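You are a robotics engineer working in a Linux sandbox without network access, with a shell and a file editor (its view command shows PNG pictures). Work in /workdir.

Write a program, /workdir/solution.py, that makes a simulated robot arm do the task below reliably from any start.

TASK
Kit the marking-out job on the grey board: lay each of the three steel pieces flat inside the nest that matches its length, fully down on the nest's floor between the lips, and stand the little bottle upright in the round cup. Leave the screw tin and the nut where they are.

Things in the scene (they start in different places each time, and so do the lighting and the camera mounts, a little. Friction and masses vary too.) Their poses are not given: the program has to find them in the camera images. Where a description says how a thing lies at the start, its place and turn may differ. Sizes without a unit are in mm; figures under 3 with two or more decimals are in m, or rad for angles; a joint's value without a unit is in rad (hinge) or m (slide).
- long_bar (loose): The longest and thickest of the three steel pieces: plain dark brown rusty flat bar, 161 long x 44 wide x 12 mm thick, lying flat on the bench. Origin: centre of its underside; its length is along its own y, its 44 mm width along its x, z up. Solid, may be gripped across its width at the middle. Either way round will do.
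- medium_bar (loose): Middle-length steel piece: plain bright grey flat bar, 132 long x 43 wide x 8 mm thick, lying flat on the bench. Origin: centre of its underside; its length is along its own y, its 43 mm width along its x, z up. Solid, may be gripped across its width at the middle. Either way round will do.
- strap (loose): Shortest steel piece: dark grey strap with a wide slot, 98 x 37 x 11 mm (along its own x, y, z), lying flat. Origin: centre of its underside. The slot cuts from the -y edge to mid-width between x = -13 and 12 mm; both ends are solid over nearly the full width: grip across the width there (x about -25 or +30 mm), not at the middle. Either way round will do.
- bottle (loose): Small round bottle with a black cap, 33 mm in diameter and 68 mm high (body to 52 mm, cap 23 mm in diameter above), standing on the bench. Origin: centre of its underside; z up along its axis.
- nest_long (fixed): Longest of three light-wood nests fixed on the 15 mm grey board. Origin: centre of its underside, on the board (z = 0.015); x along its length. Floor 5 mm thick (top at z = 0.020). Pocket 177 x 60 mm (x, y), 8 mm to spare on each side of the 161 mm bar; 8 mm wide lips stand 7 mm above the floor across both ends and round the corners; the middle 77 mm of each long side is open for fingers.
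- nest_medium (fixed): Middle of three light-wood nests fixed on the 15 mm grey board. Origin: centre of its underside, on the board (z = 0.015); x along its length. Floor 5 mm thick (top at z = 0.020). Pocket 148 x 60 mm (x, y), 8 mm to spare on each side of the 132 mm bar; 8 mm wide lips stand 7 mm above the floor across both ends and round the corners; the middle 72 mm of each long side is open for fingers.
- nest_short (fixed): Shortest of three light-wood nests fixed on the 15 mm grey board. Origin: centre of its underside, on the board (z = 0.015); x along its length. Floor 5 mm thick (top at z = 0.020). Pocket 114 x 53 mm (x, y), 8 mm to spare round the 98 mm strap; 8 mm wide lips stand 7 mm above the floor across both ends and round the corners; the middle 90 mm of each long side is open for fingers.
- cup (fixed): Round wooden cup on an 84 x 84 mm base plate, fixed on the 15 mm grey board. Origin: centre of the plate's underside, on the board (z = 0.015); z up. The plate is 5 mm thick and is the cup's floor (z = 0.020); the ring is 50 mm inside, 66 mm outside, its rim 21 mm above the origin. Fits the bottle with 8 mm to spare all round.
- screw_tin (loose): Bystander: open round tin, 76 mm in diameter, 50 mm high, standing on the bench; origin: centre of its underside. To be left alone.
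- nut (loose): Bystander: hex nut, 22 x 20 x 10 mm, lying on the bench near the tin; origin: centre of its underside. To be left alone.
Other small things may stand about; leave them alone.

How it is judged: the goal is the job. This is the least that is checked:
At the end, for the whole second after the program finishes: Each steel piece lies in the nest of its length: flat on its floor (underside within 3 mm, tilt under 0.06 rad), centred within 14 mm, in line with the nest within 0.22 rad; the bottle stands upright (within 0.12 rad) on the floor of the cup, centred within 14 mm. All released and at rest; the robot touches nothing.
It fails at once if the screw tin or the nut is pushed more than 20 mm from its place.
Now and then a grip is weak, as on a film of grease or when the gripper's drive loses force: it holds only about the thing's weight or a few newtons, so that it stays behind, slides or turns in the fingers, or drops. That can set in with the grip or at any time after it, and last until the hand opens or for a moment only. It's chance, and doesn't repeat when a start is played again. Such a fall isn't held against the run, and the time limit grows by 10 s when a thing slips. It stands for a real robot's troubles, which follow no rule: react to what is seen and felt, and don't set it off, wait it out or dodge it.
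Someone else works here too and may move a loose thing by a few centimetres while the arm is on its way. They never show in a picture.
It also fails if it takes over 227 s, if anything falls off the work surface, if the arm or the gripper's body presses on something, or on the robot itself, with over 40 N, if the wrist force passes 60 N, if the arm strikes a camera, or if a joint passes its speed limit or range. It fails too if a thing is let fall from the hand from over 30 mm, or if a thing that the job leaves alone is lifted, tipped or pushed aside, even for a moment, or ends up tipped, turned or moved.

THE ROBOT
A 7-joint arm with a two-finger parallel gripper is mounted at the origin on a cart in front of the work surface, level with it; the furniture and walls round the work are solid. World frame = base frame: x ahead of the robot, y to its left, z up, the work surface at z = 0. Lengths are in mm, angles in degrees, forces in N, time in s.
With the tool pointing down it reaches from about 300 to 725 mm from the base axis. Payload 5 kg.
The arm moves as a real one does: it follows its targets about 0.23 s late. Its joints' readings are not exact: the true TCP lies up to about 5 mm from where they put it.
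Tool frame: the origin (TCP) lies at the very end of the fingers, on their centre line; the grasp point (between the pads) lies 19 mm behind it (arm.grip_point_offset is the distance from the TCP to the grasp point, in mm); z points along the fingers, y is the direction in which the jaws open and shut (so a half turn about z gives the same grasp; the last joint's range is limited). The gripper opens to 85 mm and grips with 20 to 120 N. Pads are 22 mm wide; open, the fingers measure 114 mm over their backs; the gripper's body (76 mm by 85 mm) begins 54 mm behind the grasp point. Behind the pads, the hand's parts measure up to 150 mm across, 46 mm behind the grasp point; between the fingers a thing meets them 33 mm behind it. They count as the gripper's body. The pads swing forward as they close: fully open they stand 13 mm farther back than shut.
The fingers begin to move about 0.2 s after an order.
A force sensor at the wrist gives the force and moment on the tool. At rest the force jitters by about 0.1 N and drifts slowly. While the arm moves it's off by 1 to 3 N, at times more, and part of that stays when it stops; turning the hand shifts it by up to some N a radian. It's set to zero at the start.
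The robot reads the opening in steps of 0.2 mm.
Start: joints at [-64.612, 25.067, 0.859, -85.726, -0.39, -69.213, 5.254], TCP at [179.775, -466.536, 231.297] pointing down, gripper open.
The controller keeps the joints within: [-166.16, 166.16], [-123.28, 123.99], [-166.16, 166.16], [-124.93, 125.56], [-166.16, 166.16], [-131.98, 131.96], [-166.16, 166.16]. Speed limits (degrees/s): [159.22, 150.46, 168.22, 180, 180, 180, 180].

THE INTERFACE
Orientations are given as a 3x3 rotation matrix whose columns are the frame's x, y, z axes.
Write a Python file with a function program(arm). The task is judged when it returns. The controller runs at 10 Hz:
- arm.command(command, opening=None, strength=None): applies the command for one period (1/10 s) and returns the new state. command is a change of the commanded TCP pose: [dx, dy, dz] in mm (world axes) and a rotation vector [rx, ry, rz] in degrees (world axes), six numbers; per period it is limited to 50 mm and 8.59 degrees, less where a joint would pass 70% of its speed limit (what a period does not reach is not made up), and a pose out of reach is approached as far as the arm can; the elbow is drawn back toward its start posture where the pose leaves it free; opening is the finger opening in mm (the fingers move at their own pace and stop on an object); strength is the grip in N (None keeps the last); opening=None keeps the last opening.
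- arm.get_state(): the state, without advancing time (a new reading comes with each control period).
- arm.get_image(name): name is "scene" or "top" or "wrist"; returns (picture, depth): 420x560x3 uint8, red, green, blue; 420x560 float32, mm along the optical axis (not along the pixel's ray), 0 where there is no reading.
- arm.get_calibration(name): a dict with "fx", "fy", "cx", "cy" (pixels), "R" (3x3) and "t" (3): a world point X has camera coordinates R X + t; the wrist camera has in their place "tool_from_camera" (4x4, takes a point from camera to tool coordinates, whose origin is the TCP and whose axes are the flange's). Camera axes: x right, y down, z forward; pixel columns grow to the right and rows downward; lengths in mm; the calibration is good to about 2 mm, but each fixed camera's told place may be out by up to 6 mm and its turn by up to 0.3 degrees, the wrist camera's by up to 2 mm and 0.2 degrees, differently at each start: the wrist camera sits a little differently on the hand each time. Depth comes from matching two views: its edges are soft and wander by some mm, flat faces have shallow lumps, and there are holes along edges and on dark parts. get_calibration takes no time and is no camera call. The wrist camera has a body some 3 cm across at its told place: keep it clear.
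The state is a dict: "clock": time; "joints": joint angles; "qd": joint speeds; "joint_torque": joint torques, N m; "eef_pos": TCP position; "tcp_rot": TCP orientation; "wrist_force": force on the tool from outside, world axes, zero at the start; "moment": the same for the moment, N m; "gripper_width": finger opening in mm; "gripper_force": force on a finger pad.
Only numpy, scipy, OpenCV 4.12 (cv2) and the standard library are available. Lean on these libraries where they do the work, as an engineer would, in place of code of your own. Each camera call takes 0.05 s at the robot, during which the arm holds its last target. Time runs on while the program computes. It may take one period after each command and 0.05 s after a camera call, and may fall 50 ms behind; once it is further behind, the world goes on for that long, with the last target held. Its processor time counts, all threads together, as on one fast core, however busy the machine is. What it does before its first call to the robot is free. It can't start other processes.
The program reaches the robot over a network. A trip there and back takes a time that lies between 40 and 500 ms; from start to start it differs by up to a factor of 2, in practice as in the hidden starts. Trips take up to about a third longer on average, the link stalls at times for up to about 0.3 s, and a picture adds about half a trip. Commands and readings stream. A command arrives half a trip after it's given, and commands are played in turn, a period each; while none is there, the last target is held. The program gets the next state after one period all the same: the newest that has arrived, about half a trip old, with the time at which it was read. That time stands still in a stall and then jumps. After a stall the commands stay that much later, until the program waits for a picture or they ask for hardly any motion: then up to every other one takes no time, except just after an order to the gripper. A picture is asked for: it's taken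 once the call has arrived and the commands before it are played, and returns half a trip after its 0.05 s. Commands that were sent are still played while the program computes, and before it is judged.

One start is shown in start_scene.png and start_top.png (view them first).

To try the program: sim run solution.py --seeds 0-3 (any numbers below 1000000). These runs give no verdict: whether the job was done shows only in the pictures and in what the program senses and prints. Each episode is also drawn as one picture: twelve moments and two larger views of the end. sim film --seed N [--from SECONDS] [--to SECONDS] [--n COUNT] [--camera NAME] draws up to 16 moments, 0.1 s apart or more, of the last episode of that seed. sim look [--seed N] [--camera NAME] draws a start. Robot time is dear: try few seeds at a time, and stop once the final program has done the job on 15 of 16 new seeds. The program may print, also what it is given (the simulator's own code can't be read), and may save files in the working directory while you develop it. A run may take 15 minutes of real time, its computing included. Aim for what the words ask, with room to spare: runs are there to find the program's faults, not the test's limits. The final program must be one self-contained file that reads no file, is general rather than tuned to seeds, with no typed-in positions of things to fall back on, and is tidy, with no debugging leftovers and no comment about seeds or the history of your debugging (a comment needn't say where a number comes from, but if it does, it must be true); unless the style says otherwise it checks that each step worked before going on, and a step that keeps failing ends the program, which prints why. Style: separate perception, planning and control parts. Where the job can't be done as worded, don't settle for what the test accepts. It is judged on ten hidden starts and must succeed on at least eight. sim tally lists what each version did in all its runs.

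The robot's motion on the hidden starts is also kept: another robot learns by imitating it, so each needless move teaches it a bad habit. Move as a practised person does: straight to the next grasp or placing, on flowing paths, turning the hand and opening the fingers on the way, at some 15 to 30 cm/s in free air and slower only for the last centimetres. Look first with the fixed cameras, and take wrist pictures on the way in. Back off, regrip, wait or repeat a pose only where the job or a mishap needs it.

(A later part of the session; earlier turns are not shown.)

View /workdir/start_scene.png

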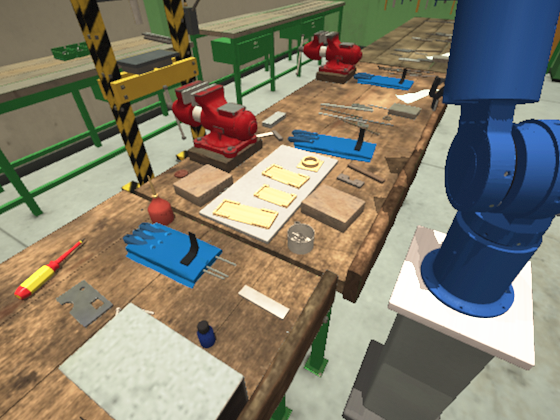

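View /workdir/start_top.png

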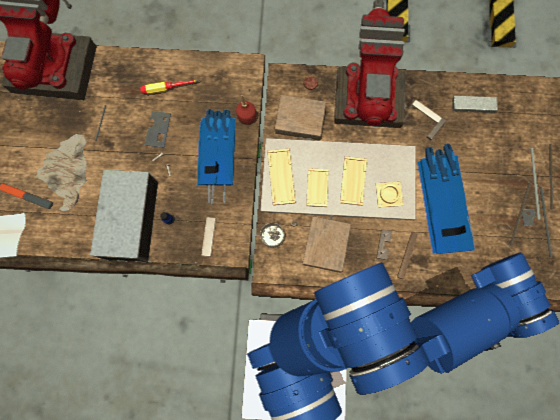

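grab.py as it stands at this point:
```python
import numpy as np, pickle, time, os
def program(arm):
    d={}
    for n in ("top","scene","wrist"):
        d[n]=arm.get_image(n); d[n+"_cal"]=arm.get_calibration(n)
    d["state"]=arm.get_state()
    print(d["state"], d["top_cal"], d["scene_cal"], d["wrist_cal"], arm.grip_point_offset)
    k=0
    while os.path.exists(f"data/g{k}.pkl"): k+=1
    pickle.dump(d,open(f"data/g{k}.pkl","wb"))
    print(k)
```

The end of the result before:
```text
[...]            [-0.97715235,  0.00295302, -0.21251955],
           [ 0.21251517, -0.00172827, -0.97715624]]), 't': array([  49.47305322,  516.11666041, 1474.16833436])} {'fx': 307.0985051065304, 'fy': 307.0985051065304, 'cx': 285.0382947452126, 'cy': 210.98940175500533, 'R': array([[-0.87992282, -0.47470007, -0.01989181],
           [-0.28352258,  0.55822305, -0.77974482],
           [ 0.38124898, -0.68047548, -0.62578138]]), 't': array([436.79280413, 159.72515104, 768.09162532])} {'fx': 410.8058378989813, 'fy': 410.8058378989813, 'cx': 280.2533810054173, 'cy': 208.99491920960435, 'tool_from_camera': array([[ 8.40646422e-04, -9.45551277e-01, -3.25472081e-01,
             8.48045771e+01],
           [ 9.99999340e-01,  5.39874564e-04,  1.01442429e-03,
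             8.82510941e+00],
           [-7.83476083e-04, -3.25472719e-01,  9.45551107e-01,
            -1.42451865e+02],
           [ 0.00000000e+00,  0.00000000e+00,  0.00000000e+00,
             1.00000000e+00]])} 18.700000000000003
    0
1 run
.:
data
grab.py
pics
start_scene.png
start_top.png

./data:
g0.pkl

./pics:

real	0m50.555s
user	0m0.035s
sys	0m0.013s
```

```bash
cd /workdir; sed -i 's/^    print(d\["state"\].*//' grab.py; time sim run grab.py --seeds 1-7; ls -R pics data; sim tally
```

```text
seed 1: ran (2.75 s, 0.05 s of it while the program computed)
  peaks (forces smoothed over 0.04 s; joint_speed as a share of its limit): {'wrist_N': 0.02, 'joint_speed': 0.0}
  printed:
    3
seed 2: ran (2.73 s)
  peaks (forces smoothed over 0.04 s; joint_speed as a share of its limit): {'wrist_N': 0.02, 'joint_speed': 0.0}
  printed:
    2
seed 3: ran (2.72 s, 0.07 s of it while the program computed)
  peaks (forces smoothed over 0.04 s; joint_speed as a share of its limit): {'wrist_N': 0.02, 'joint_speed': 0.0}
  printed:
    1
seed 4: ran (2.83 s)
  peaks (forces smoothed over 0.04 s; joint_speed as a share of its limit): {'wrist_N': 0.02, 'joint_speed': 0.0}
  printed:
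    4
seed 5: ran (2.39 s)
  peaks (forces smoothed over 0.04 s; joint_speed as a share of its limit): {'wrist_N': 0.02, 'joint_speed': 0.0}
  printed:
    5
seed 6: ran (2.43 s)
  peaks (forces smoothed over 0.04 s; joint_speed as a share of its limit): {'wrist_N': 0.02, 'joint_speed': 0.0}
  printed:
    6
seed 7: ran (2.56 s)
  peaks (forces smoothed over 0.04 s; joint_speed as a share of its limit): {'wrist_N': 0.02, 'joint_speed': 0.0}
  printed:
    7
7 run
data:
g0.pkl
g1.pkl
g2.pkl
g3.pkl
g4.pkl
g5.pkl
g6.pkl
g7.pkl

pics:
version 1, grab.py: 1 runs, on seeds 0; peak wrist force 0 N, highest fall 0 mm, largest shift of a thing to be left alone 0 mm
version 2, grab.py: 7 runs, on seeds 1-7; peak wrist force 0 N, highest fall 0 mm, largest shift of a thing to be left alone 0 mm
The program as it stands hasn't run.

real	0m44.456s
user	0m0.047s
sys	0m0.000s
```

```bash
cd /workdir; mv data/g1.pkl data/t; mv data/g3.pkl data/g1.pkl; mv data/t data/g3.pkl
cat > v.py <<'E'
import pickle,numpy as np,cv2
def load(k): return pickle.load(open(f"data/g{k}.pkl","rb"))
def cloud(dep,c):
    v,u=np.mgrid[:420,:560]
    P=np.stack([(u-c['cx'])/c['fx']*dep,(v-c['cy'])/c['fy']*dep,dep],-1)
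    return (P-c['t'])@c['R']
if __name__=="__main__":
    rows=[]
    for k in range(8):
        d=load(k); im,dep=d['top']
        rows.append(cv2.resize(im[90:310,80:520,::-1],None,fx=2,fy=2,interpolation=cv2.INTER_CUBIC))
    cv2.imwrite('pics/a.png',np.vstack([np.hstack(rows[i:i+2]) for i in range(0,8,2)]))
    d=load(0); im,dep=d['top']; W=cloud(dep,d['top_cal'])
    z=cv2.applyColorMap(np.clip((W[...,2]+10)*255/50,0,255).astype(np.uint8),cv2.COLORMAP_TURBO); z[dep==0]=0
    im2,dep=d['scene']; W=cloud(dep,d['scene_cal'])
    z2=cv2.applyColorMap(np.clip((W[...,2]+10)*255/50,0,255).astype(np.uint8),cv2.COLORMAP_TURBO); z2[dep==0]=0
    r=lambda a:cv2.resize(a,None,fx=3,fy=3,interpolation=cv2.INTER_NEAREST)
    cv2.imwrite('pics/b.png',np.vstack([r(im[90:310,80:520,::-1]),r(z[90:310,80:520])]))
    cv2.imwrite('pics/c.png',np.vstack([r(im2[120:380,100:440,::-1]),r(z2[120:380,100:440])]))
    cv2.imwrite('pics/d.png',d['wrist'][0][...,::-1])
E
python3 v.py
```

View /workdir/pics/a.png

View /workdir/pics/b.png

View /workdir/pics/c.png

View /workdir/pics/d.png

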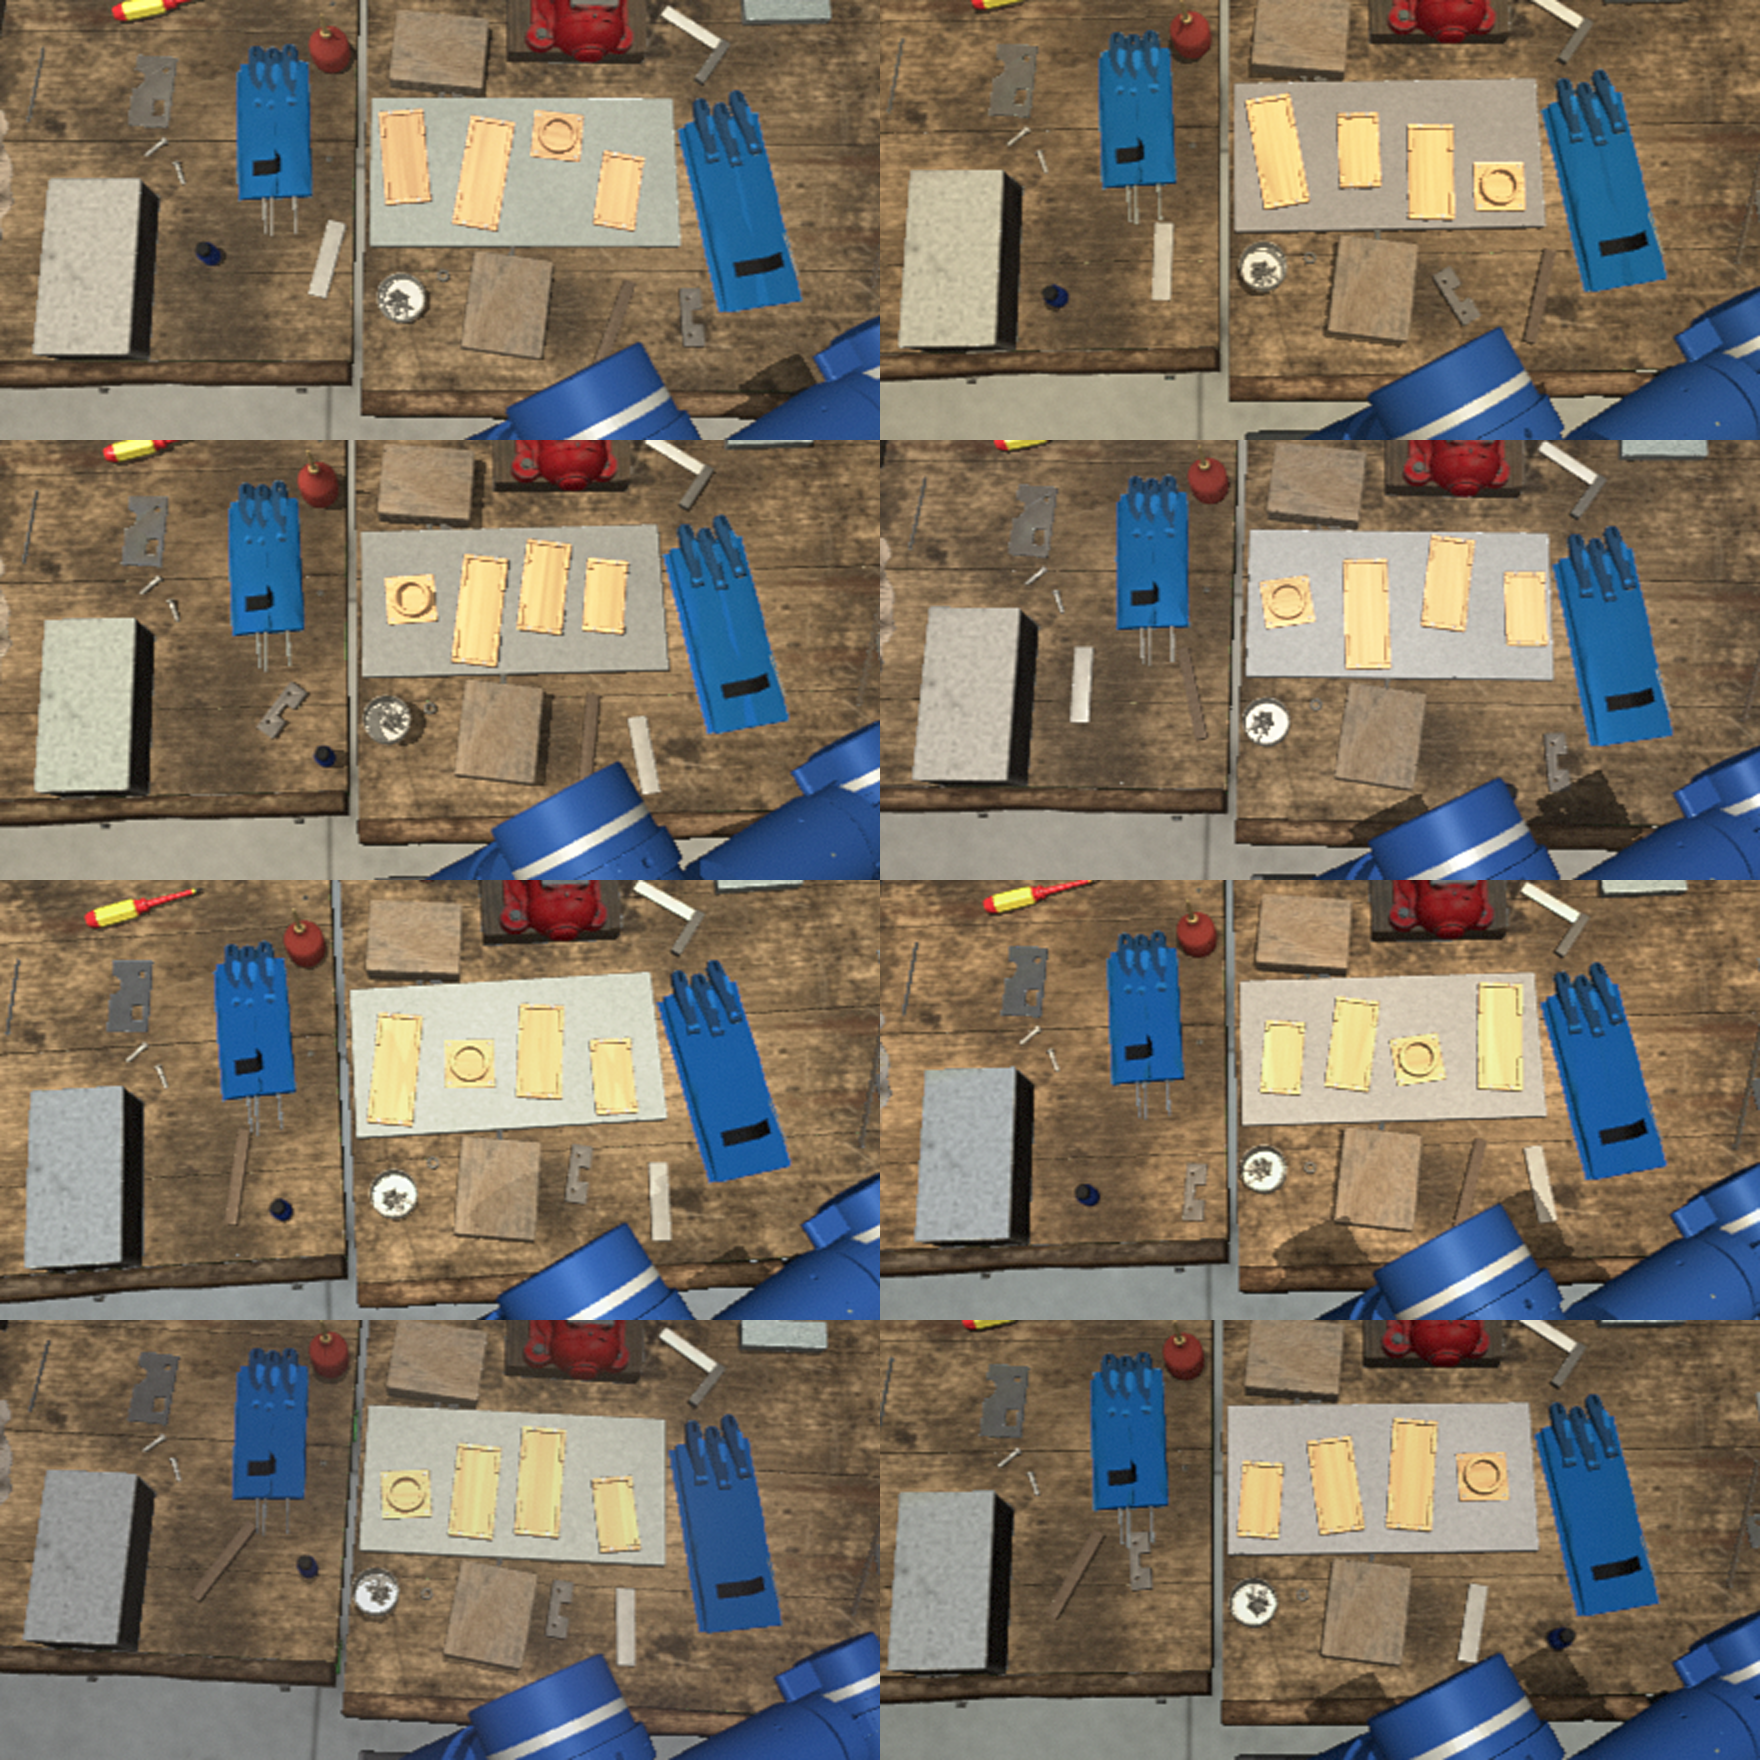

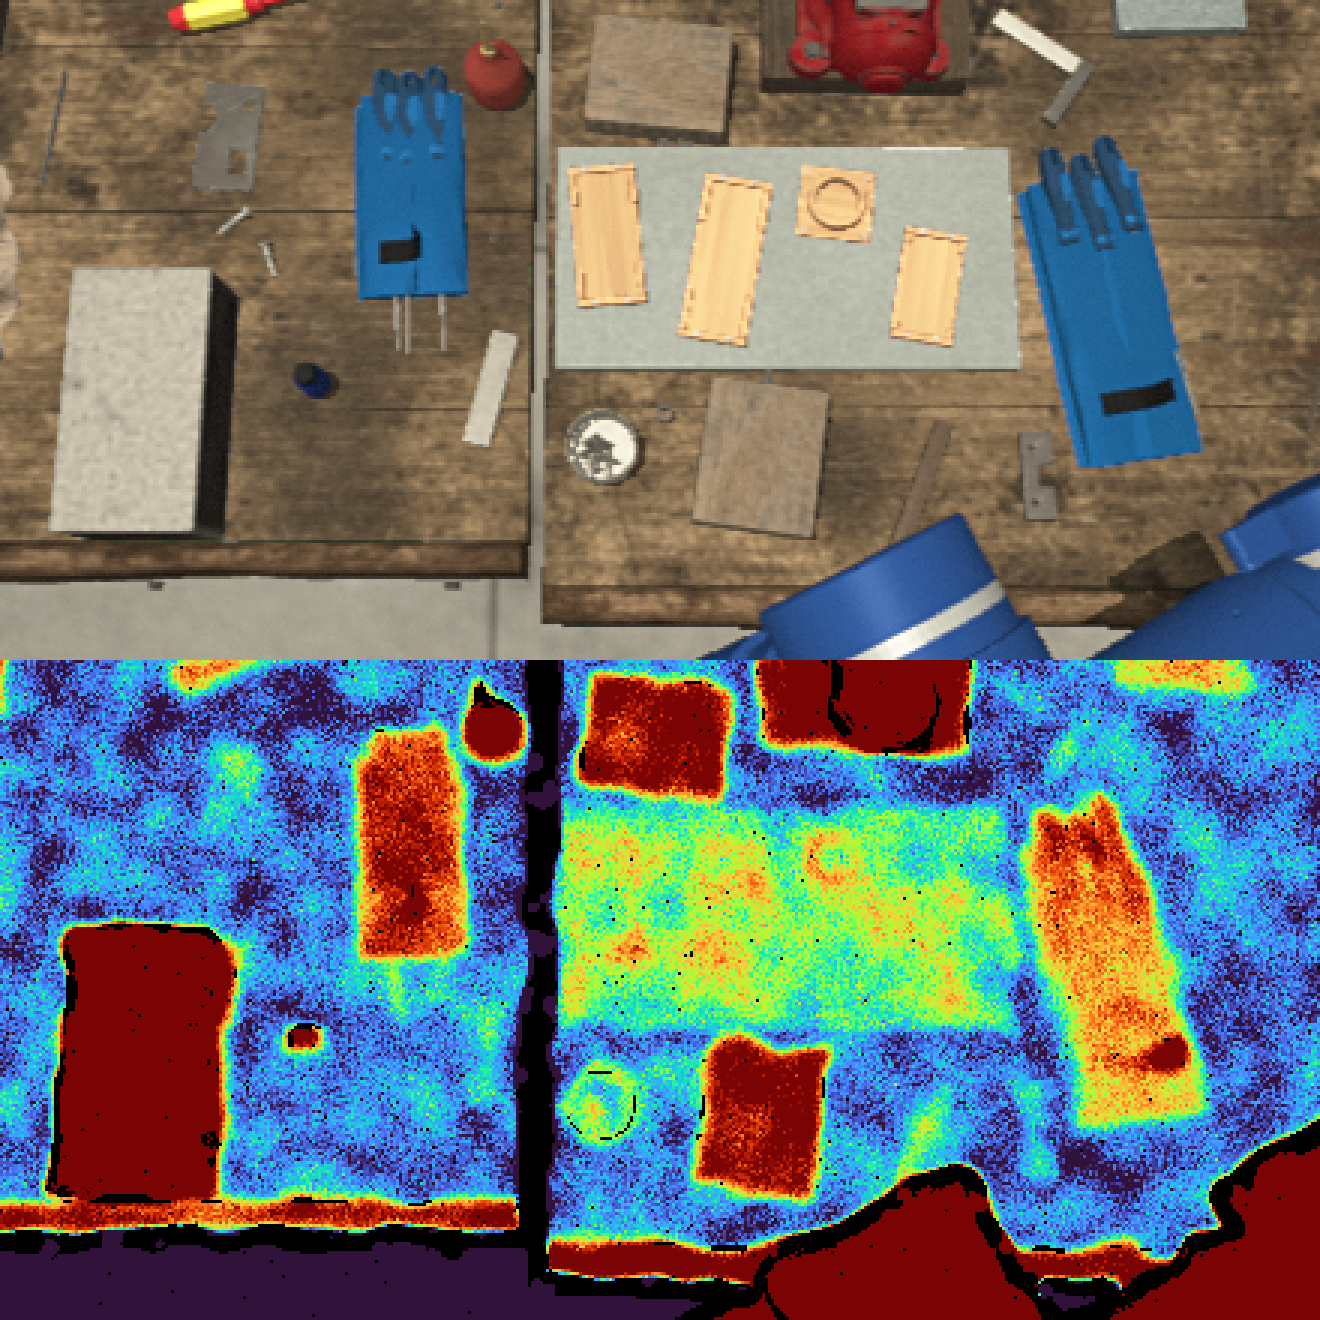

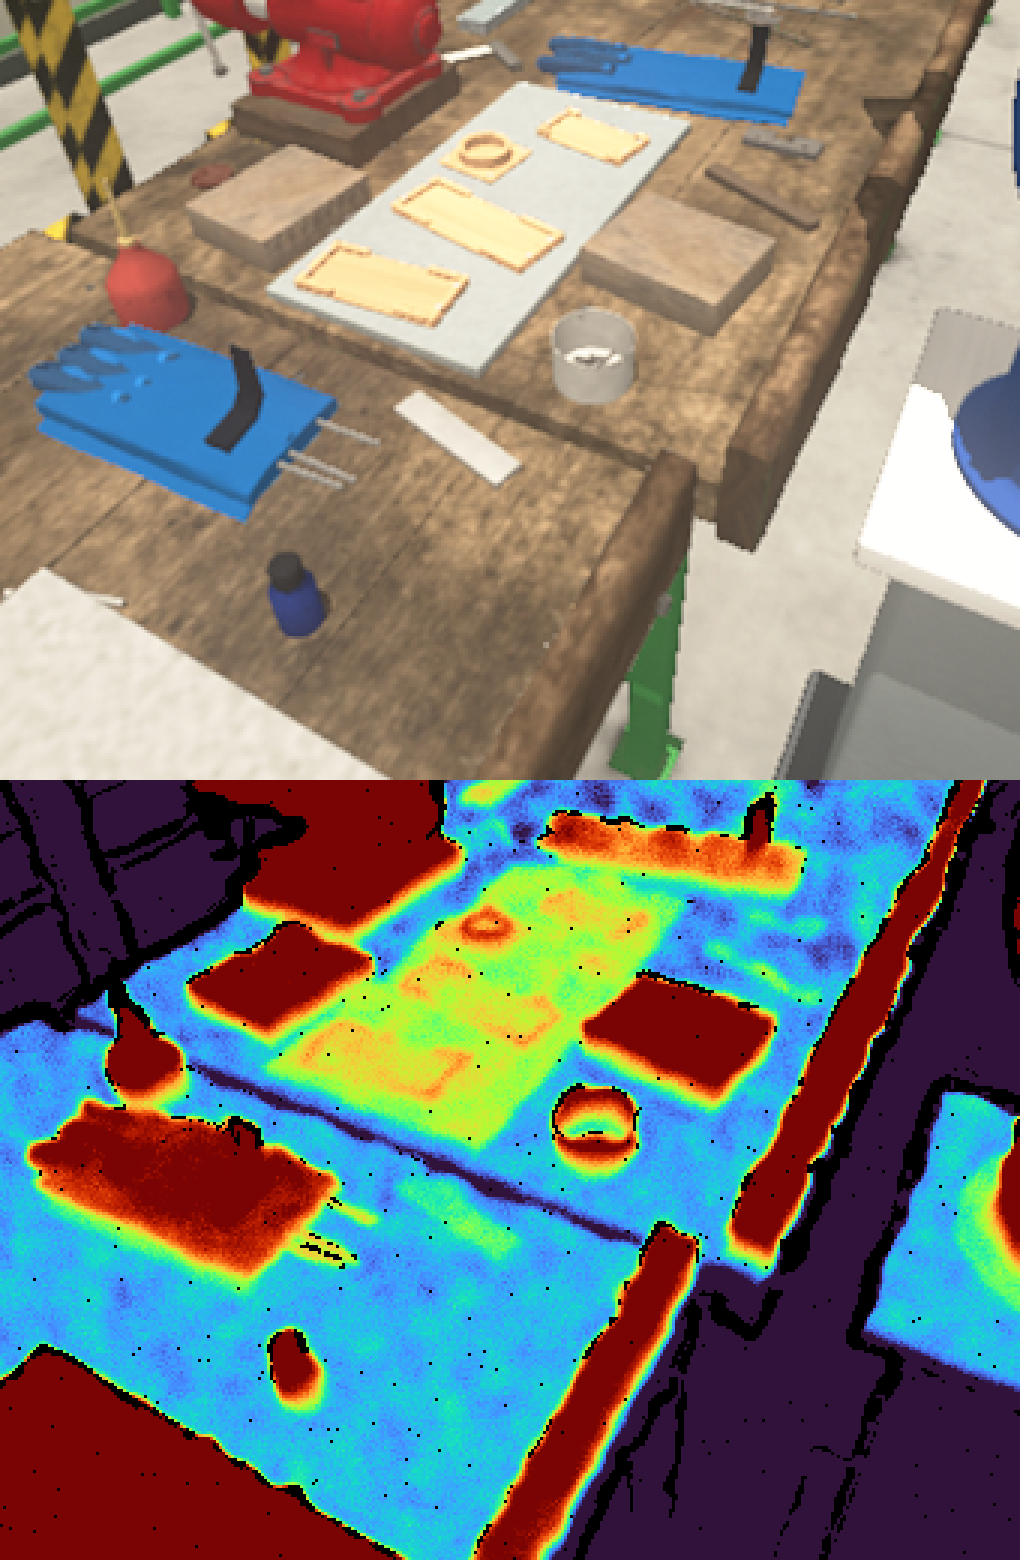

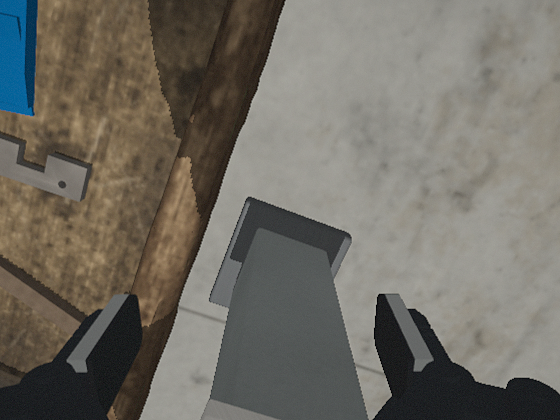

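```bash
cd /workdir; cat >> v.py <<'E'
E
cat > o.py <<'E'
from v import *
def ortho(im,c,z,x0=200,x1=850,y0=-550,y1=650,res=1.0):
    xs=np.arange(x1,x0,-res); ys=np.arange(y1,y0,-res)
    X,Y=np.meshgrid(xs,ys,indexing='ij')
    P=np.stack([X,Y,np.full_like(X,z)],-1)@c['R'].T+c['t']
    u=(P[...,0]/P[...,2]*c['fx']+c['cx']).astype('f4'); v=(P[...,1]/P[...,2]*c['fy']+c['cy']).astype('f4')
    return cv2.remap(im,u,v,cv2.INTER_CUBIC)
if __name__=="__main__":
  for n,ks in (('a',range(4)),('b',range(4,8))):
    rows=[]
    for k in ks:
        d=load(k)
        r=[ortho(d[c][0][...,::-1].copy(),d[c+'_cal'],8,res=1.3,x1=800) for c in('top','scene')]
        for a in r:
            for x in range(200,800,100): cv2.putText(a,str(x),(0,int((800-x)/1.3)),0,.4,(0,255,255))
            for y in range(-500,650,100): cv2.putText(a,'|%d'%y,(int((650-y)/1.3),10),0,.4,(0,255,255))
        rows.append(np.hstack(r))
    cv2.imwrite(f'pics/{n}.png',np.vstack(rows))
E
python3 o.py
```

View /workdir/pics/a.png

View /workdir/pics/b.png

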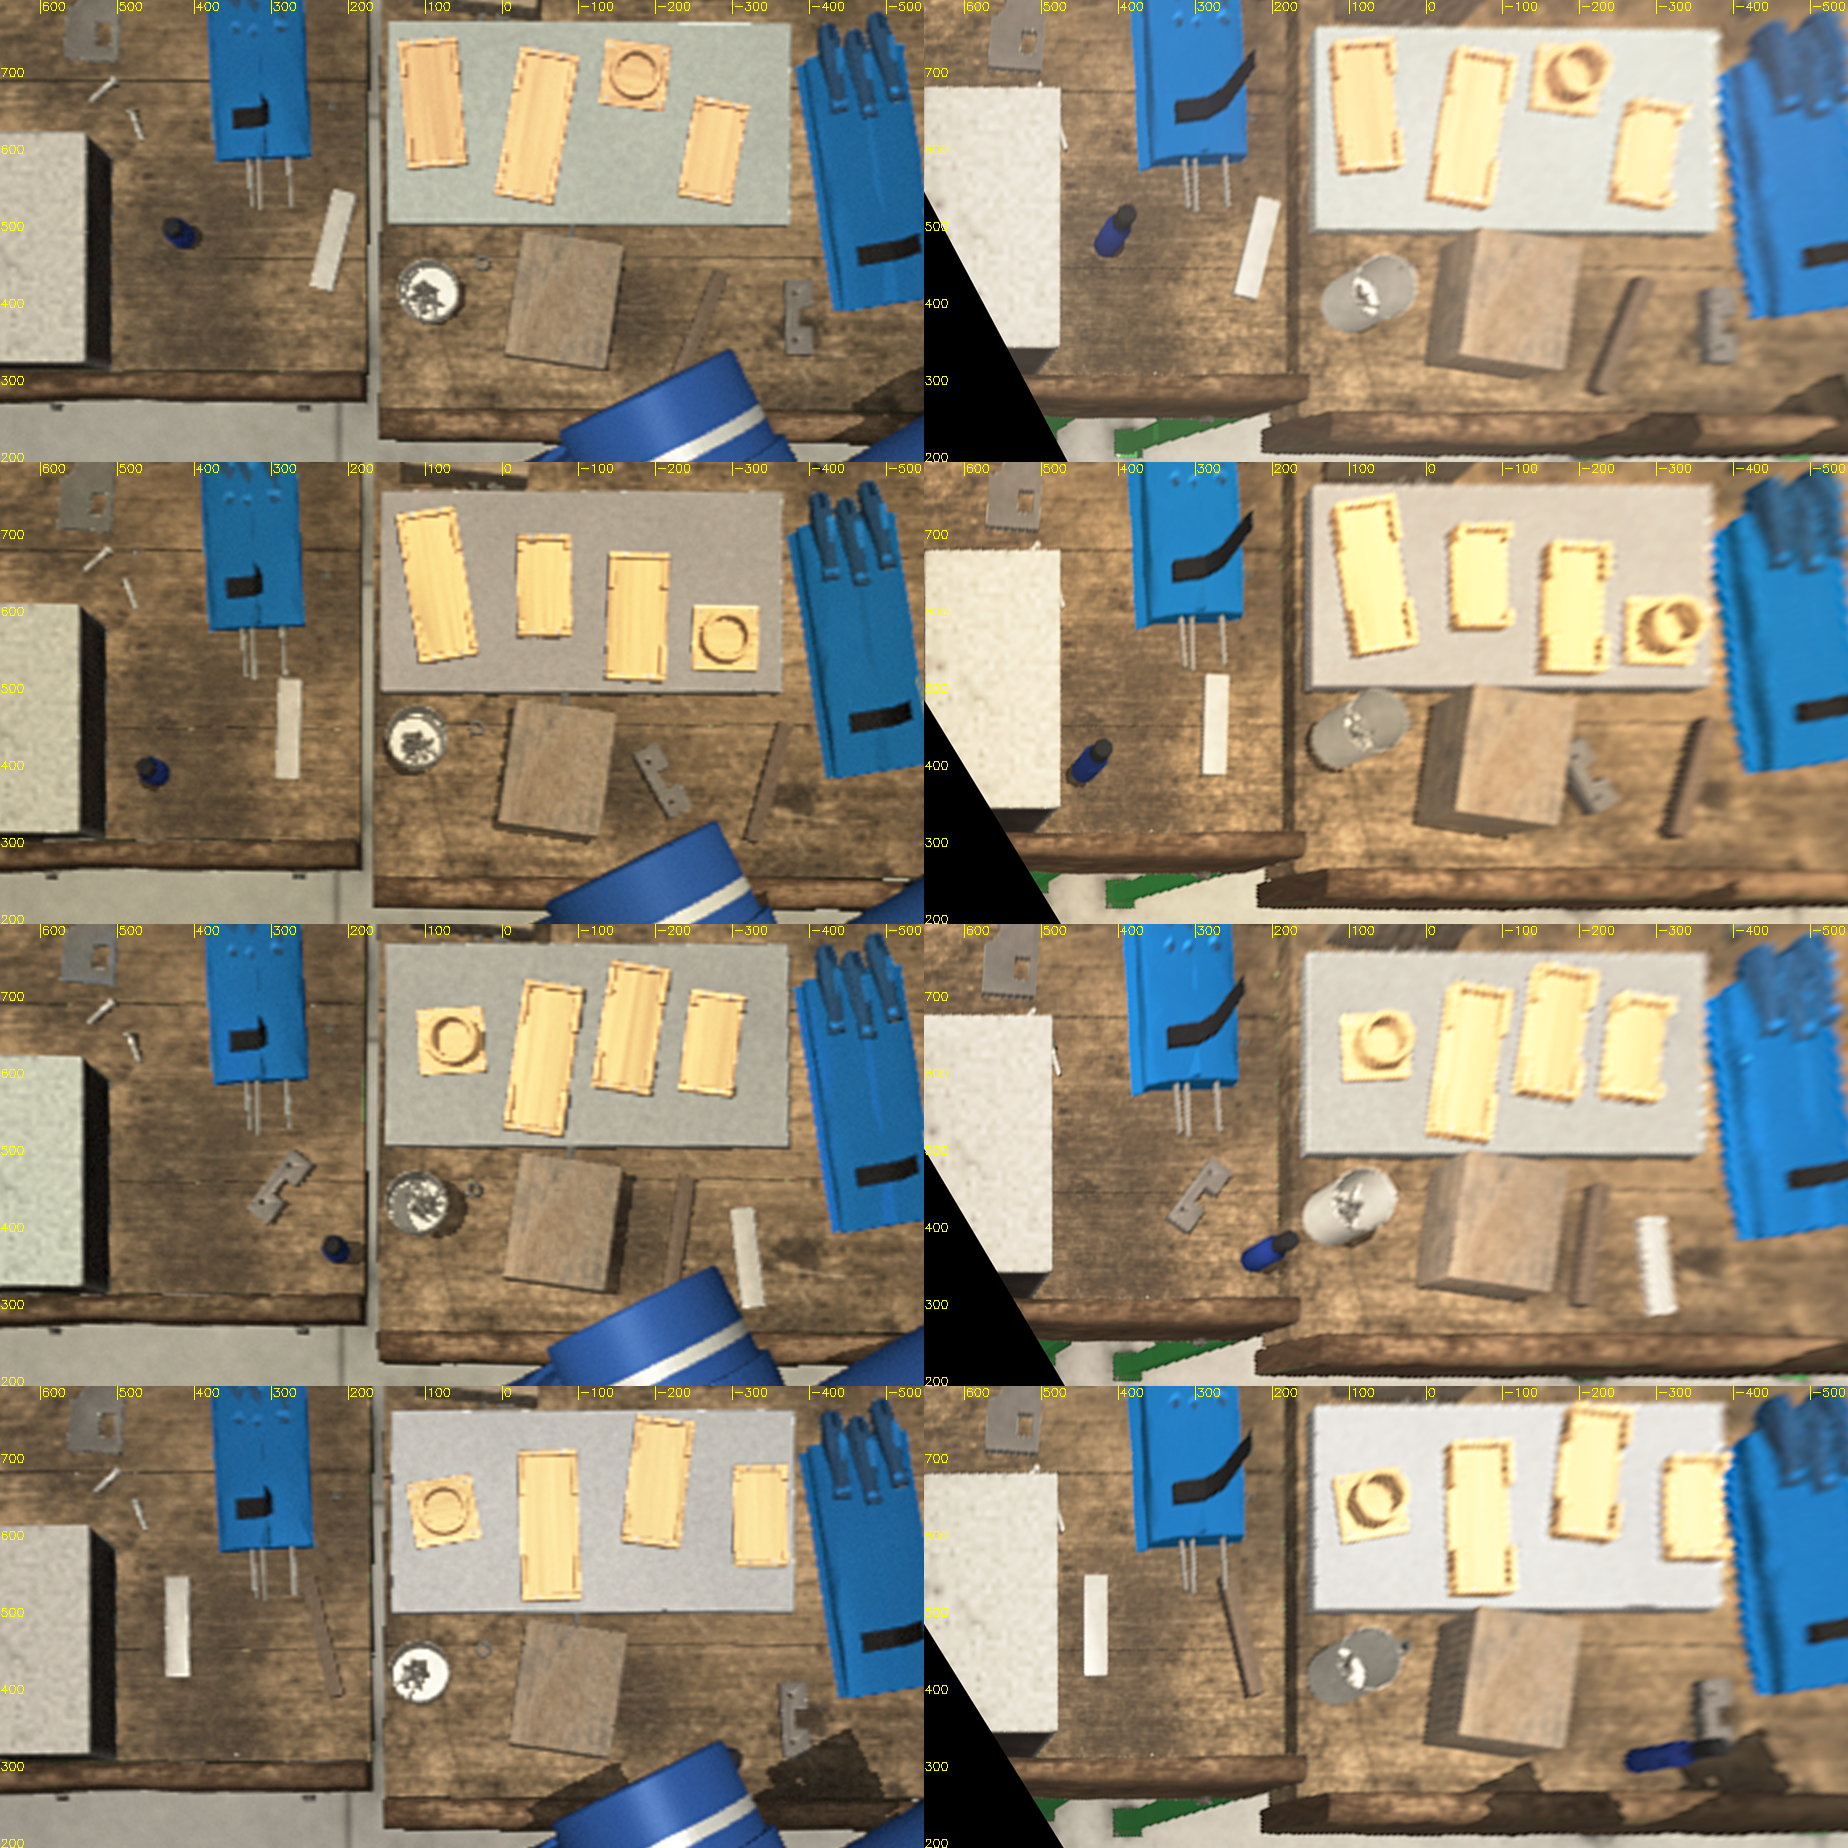

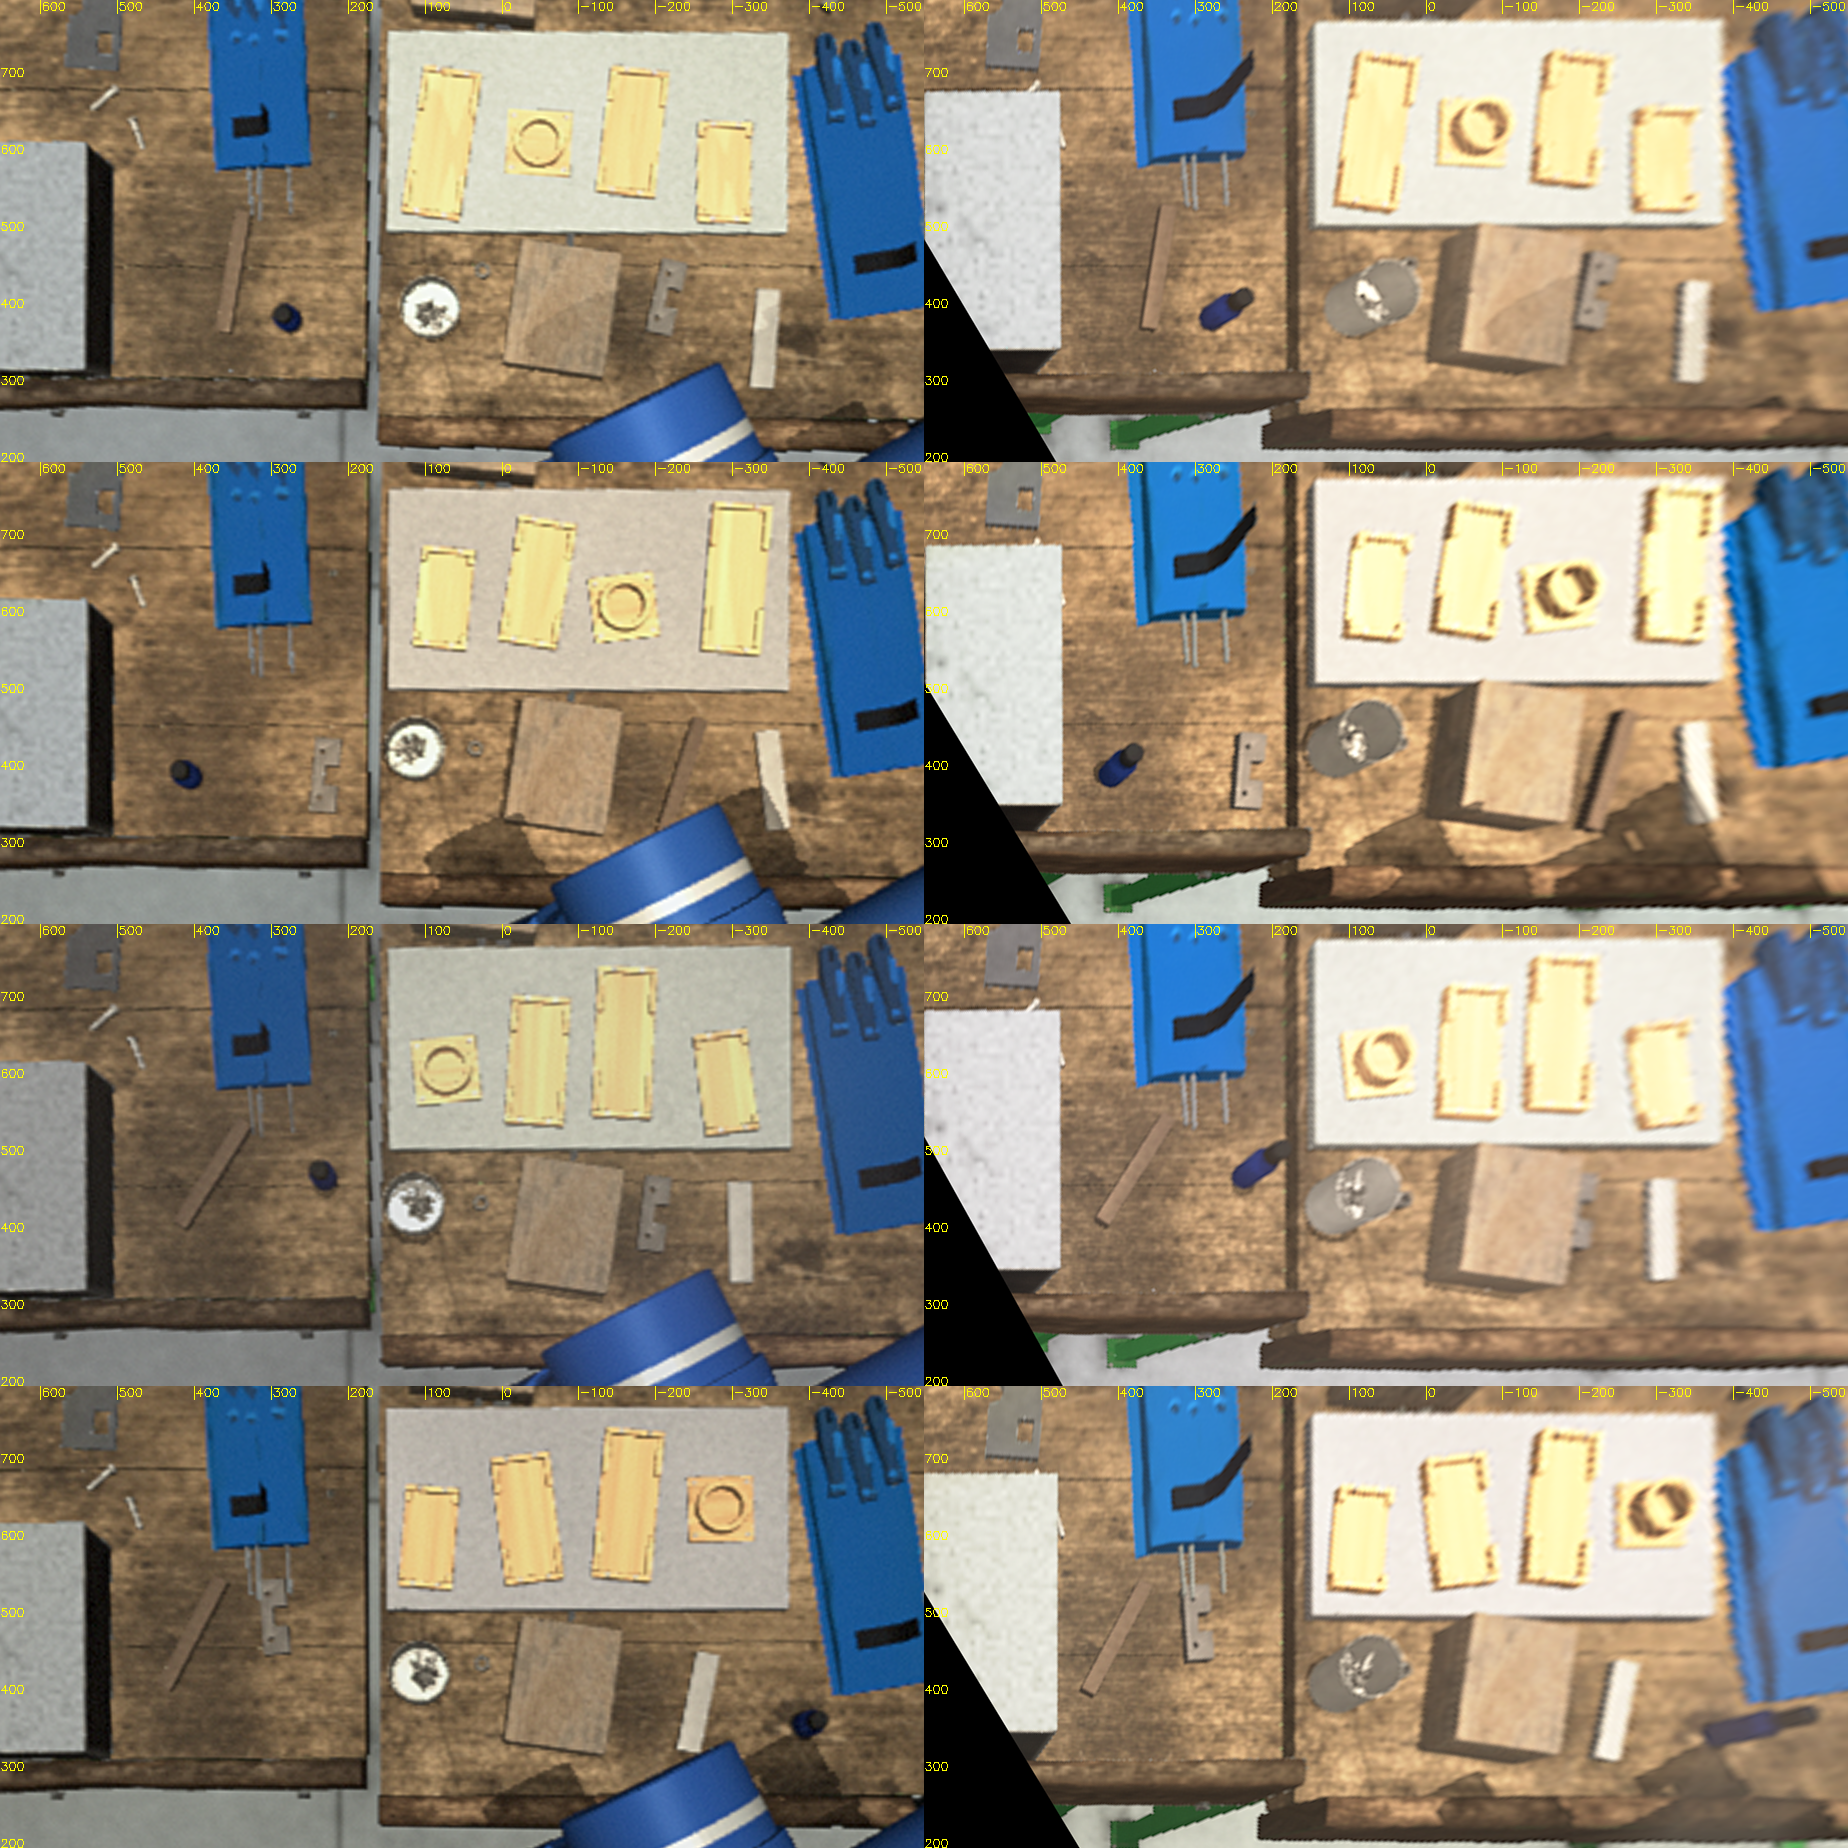

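```bash
cd /workdir; cat > h.py <<'E'
from v import *
d=load(0); res=5
out=[]
for c in('top','scene'):
    im,dep=d[c]; W=cloud(dep,d[c+'_cal'])[dep>0]
    H=np.full((180,280),-50.,'f4')
    i=((1050-W[:,0])/res).astype(int); j=((700-W[:,1])/res).astype(int)
    ok=(i>=0)&(i<180)&(j>=0)&(j<280)
    np.maximum.at(H,(i[ok],j[ok]),W[ok,2])
    z=cv2.applyColorMap(np.clip((H)*255/250,0,255).astype(np.uint8),cv2.COLORMAP_TURBO); z[H<=-50]=0
    z=cv2.resize(z,None,fx=5,fy=5,interpolation=0)
    for a in range(4,180,8):
        for b in range(4,280,8):
            m=H[a-4:a+4,b-4:b+4].max()
            if 22<m<500: cv2.putText(z,'%d'%m,(b*5-12,a*5+4),0,.38,(255,255,255))
    for x in range(200,1050,100): cv2.putText(z,str(x),(0,1050-x),0,.5,(0,255,255))
    for y in range(-600,700,100): cv2.putText(z,'|%d'%y,(700-y,12),0,.5,(0,255,255))
    out.append(z)
cv2.imwrite('pics/a.png',np.vstack(out))
for k in range(8):
    d=load(k); c=d['top_cal'];s=d['scene_cal']; print(-c['R'].T@c['t'],-s['R'].T@s['t'],d['wrist_cal']['tool_from_camera'][:3,3],d['wrist_cal']['fx'],d['state']['clock'],d['wrist'][1][d['wrist'][1]>0].min())
E
python3 h.py
```

View /workdir/pics/a.png

```text
[ 191.20239605   50.49642597 1550.12516362] [136.79549031 640.85082907 613.89089521] [  84.80457708    8.82510941 -142.45186479] 410.8058378989813 1.55 82.12489
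[ 190.97862629   39.80583142 1545.64141118] [152.96659338 659.2356667  616.5600388 ] [  84.80463684    8.82493923 -142.45238138] 410.8058378989813 1.3167 82.0847
[ 177.25054894   32.28126583 1574.5103828 ] [132.130534   640.55085935 622.48306009] [  84.80409263    8.82285066 -142.45211878] 410.8058378989813 1.3 82.85698
[ 192.50085926   31.8551444  1569.4272877 ] [141.68351547 652.22699199 626.74706497] [  84.80448187    8.8243364  -142.4523132 ] 410.8058378989813 1.2833 81.36937
[ 193.16870004   38.01255714 1542.23915047] [148.17167106 663.03663896 638.21497716] [  84.80481744    8.82561664 -142.45249469] 410.8058378989813 1.375 80.18262
[ 167.58782325   38.19708578 1572.24735142] [143.6982431  668.51060734 615.15787088] [  84.80404875    8.82287979 -142.45185598] 410.8058378989813 0.9833 79.7838
[ 175.36788037   19.47343198 1573.14549264] [154.52176472 668.72349651 639.24016341] [  84.80464037    8.82487257 -142.452481  ] 410.8058378989813 1.025 80.678345
[ 192.29859751   48.73144942 1542.3625851 ] [122.86510505 647.51922601 610.84459559] [  84.80501647    8.82562331 -142.4535244 ] 410.8058378989813 1.1333 81.23826
```

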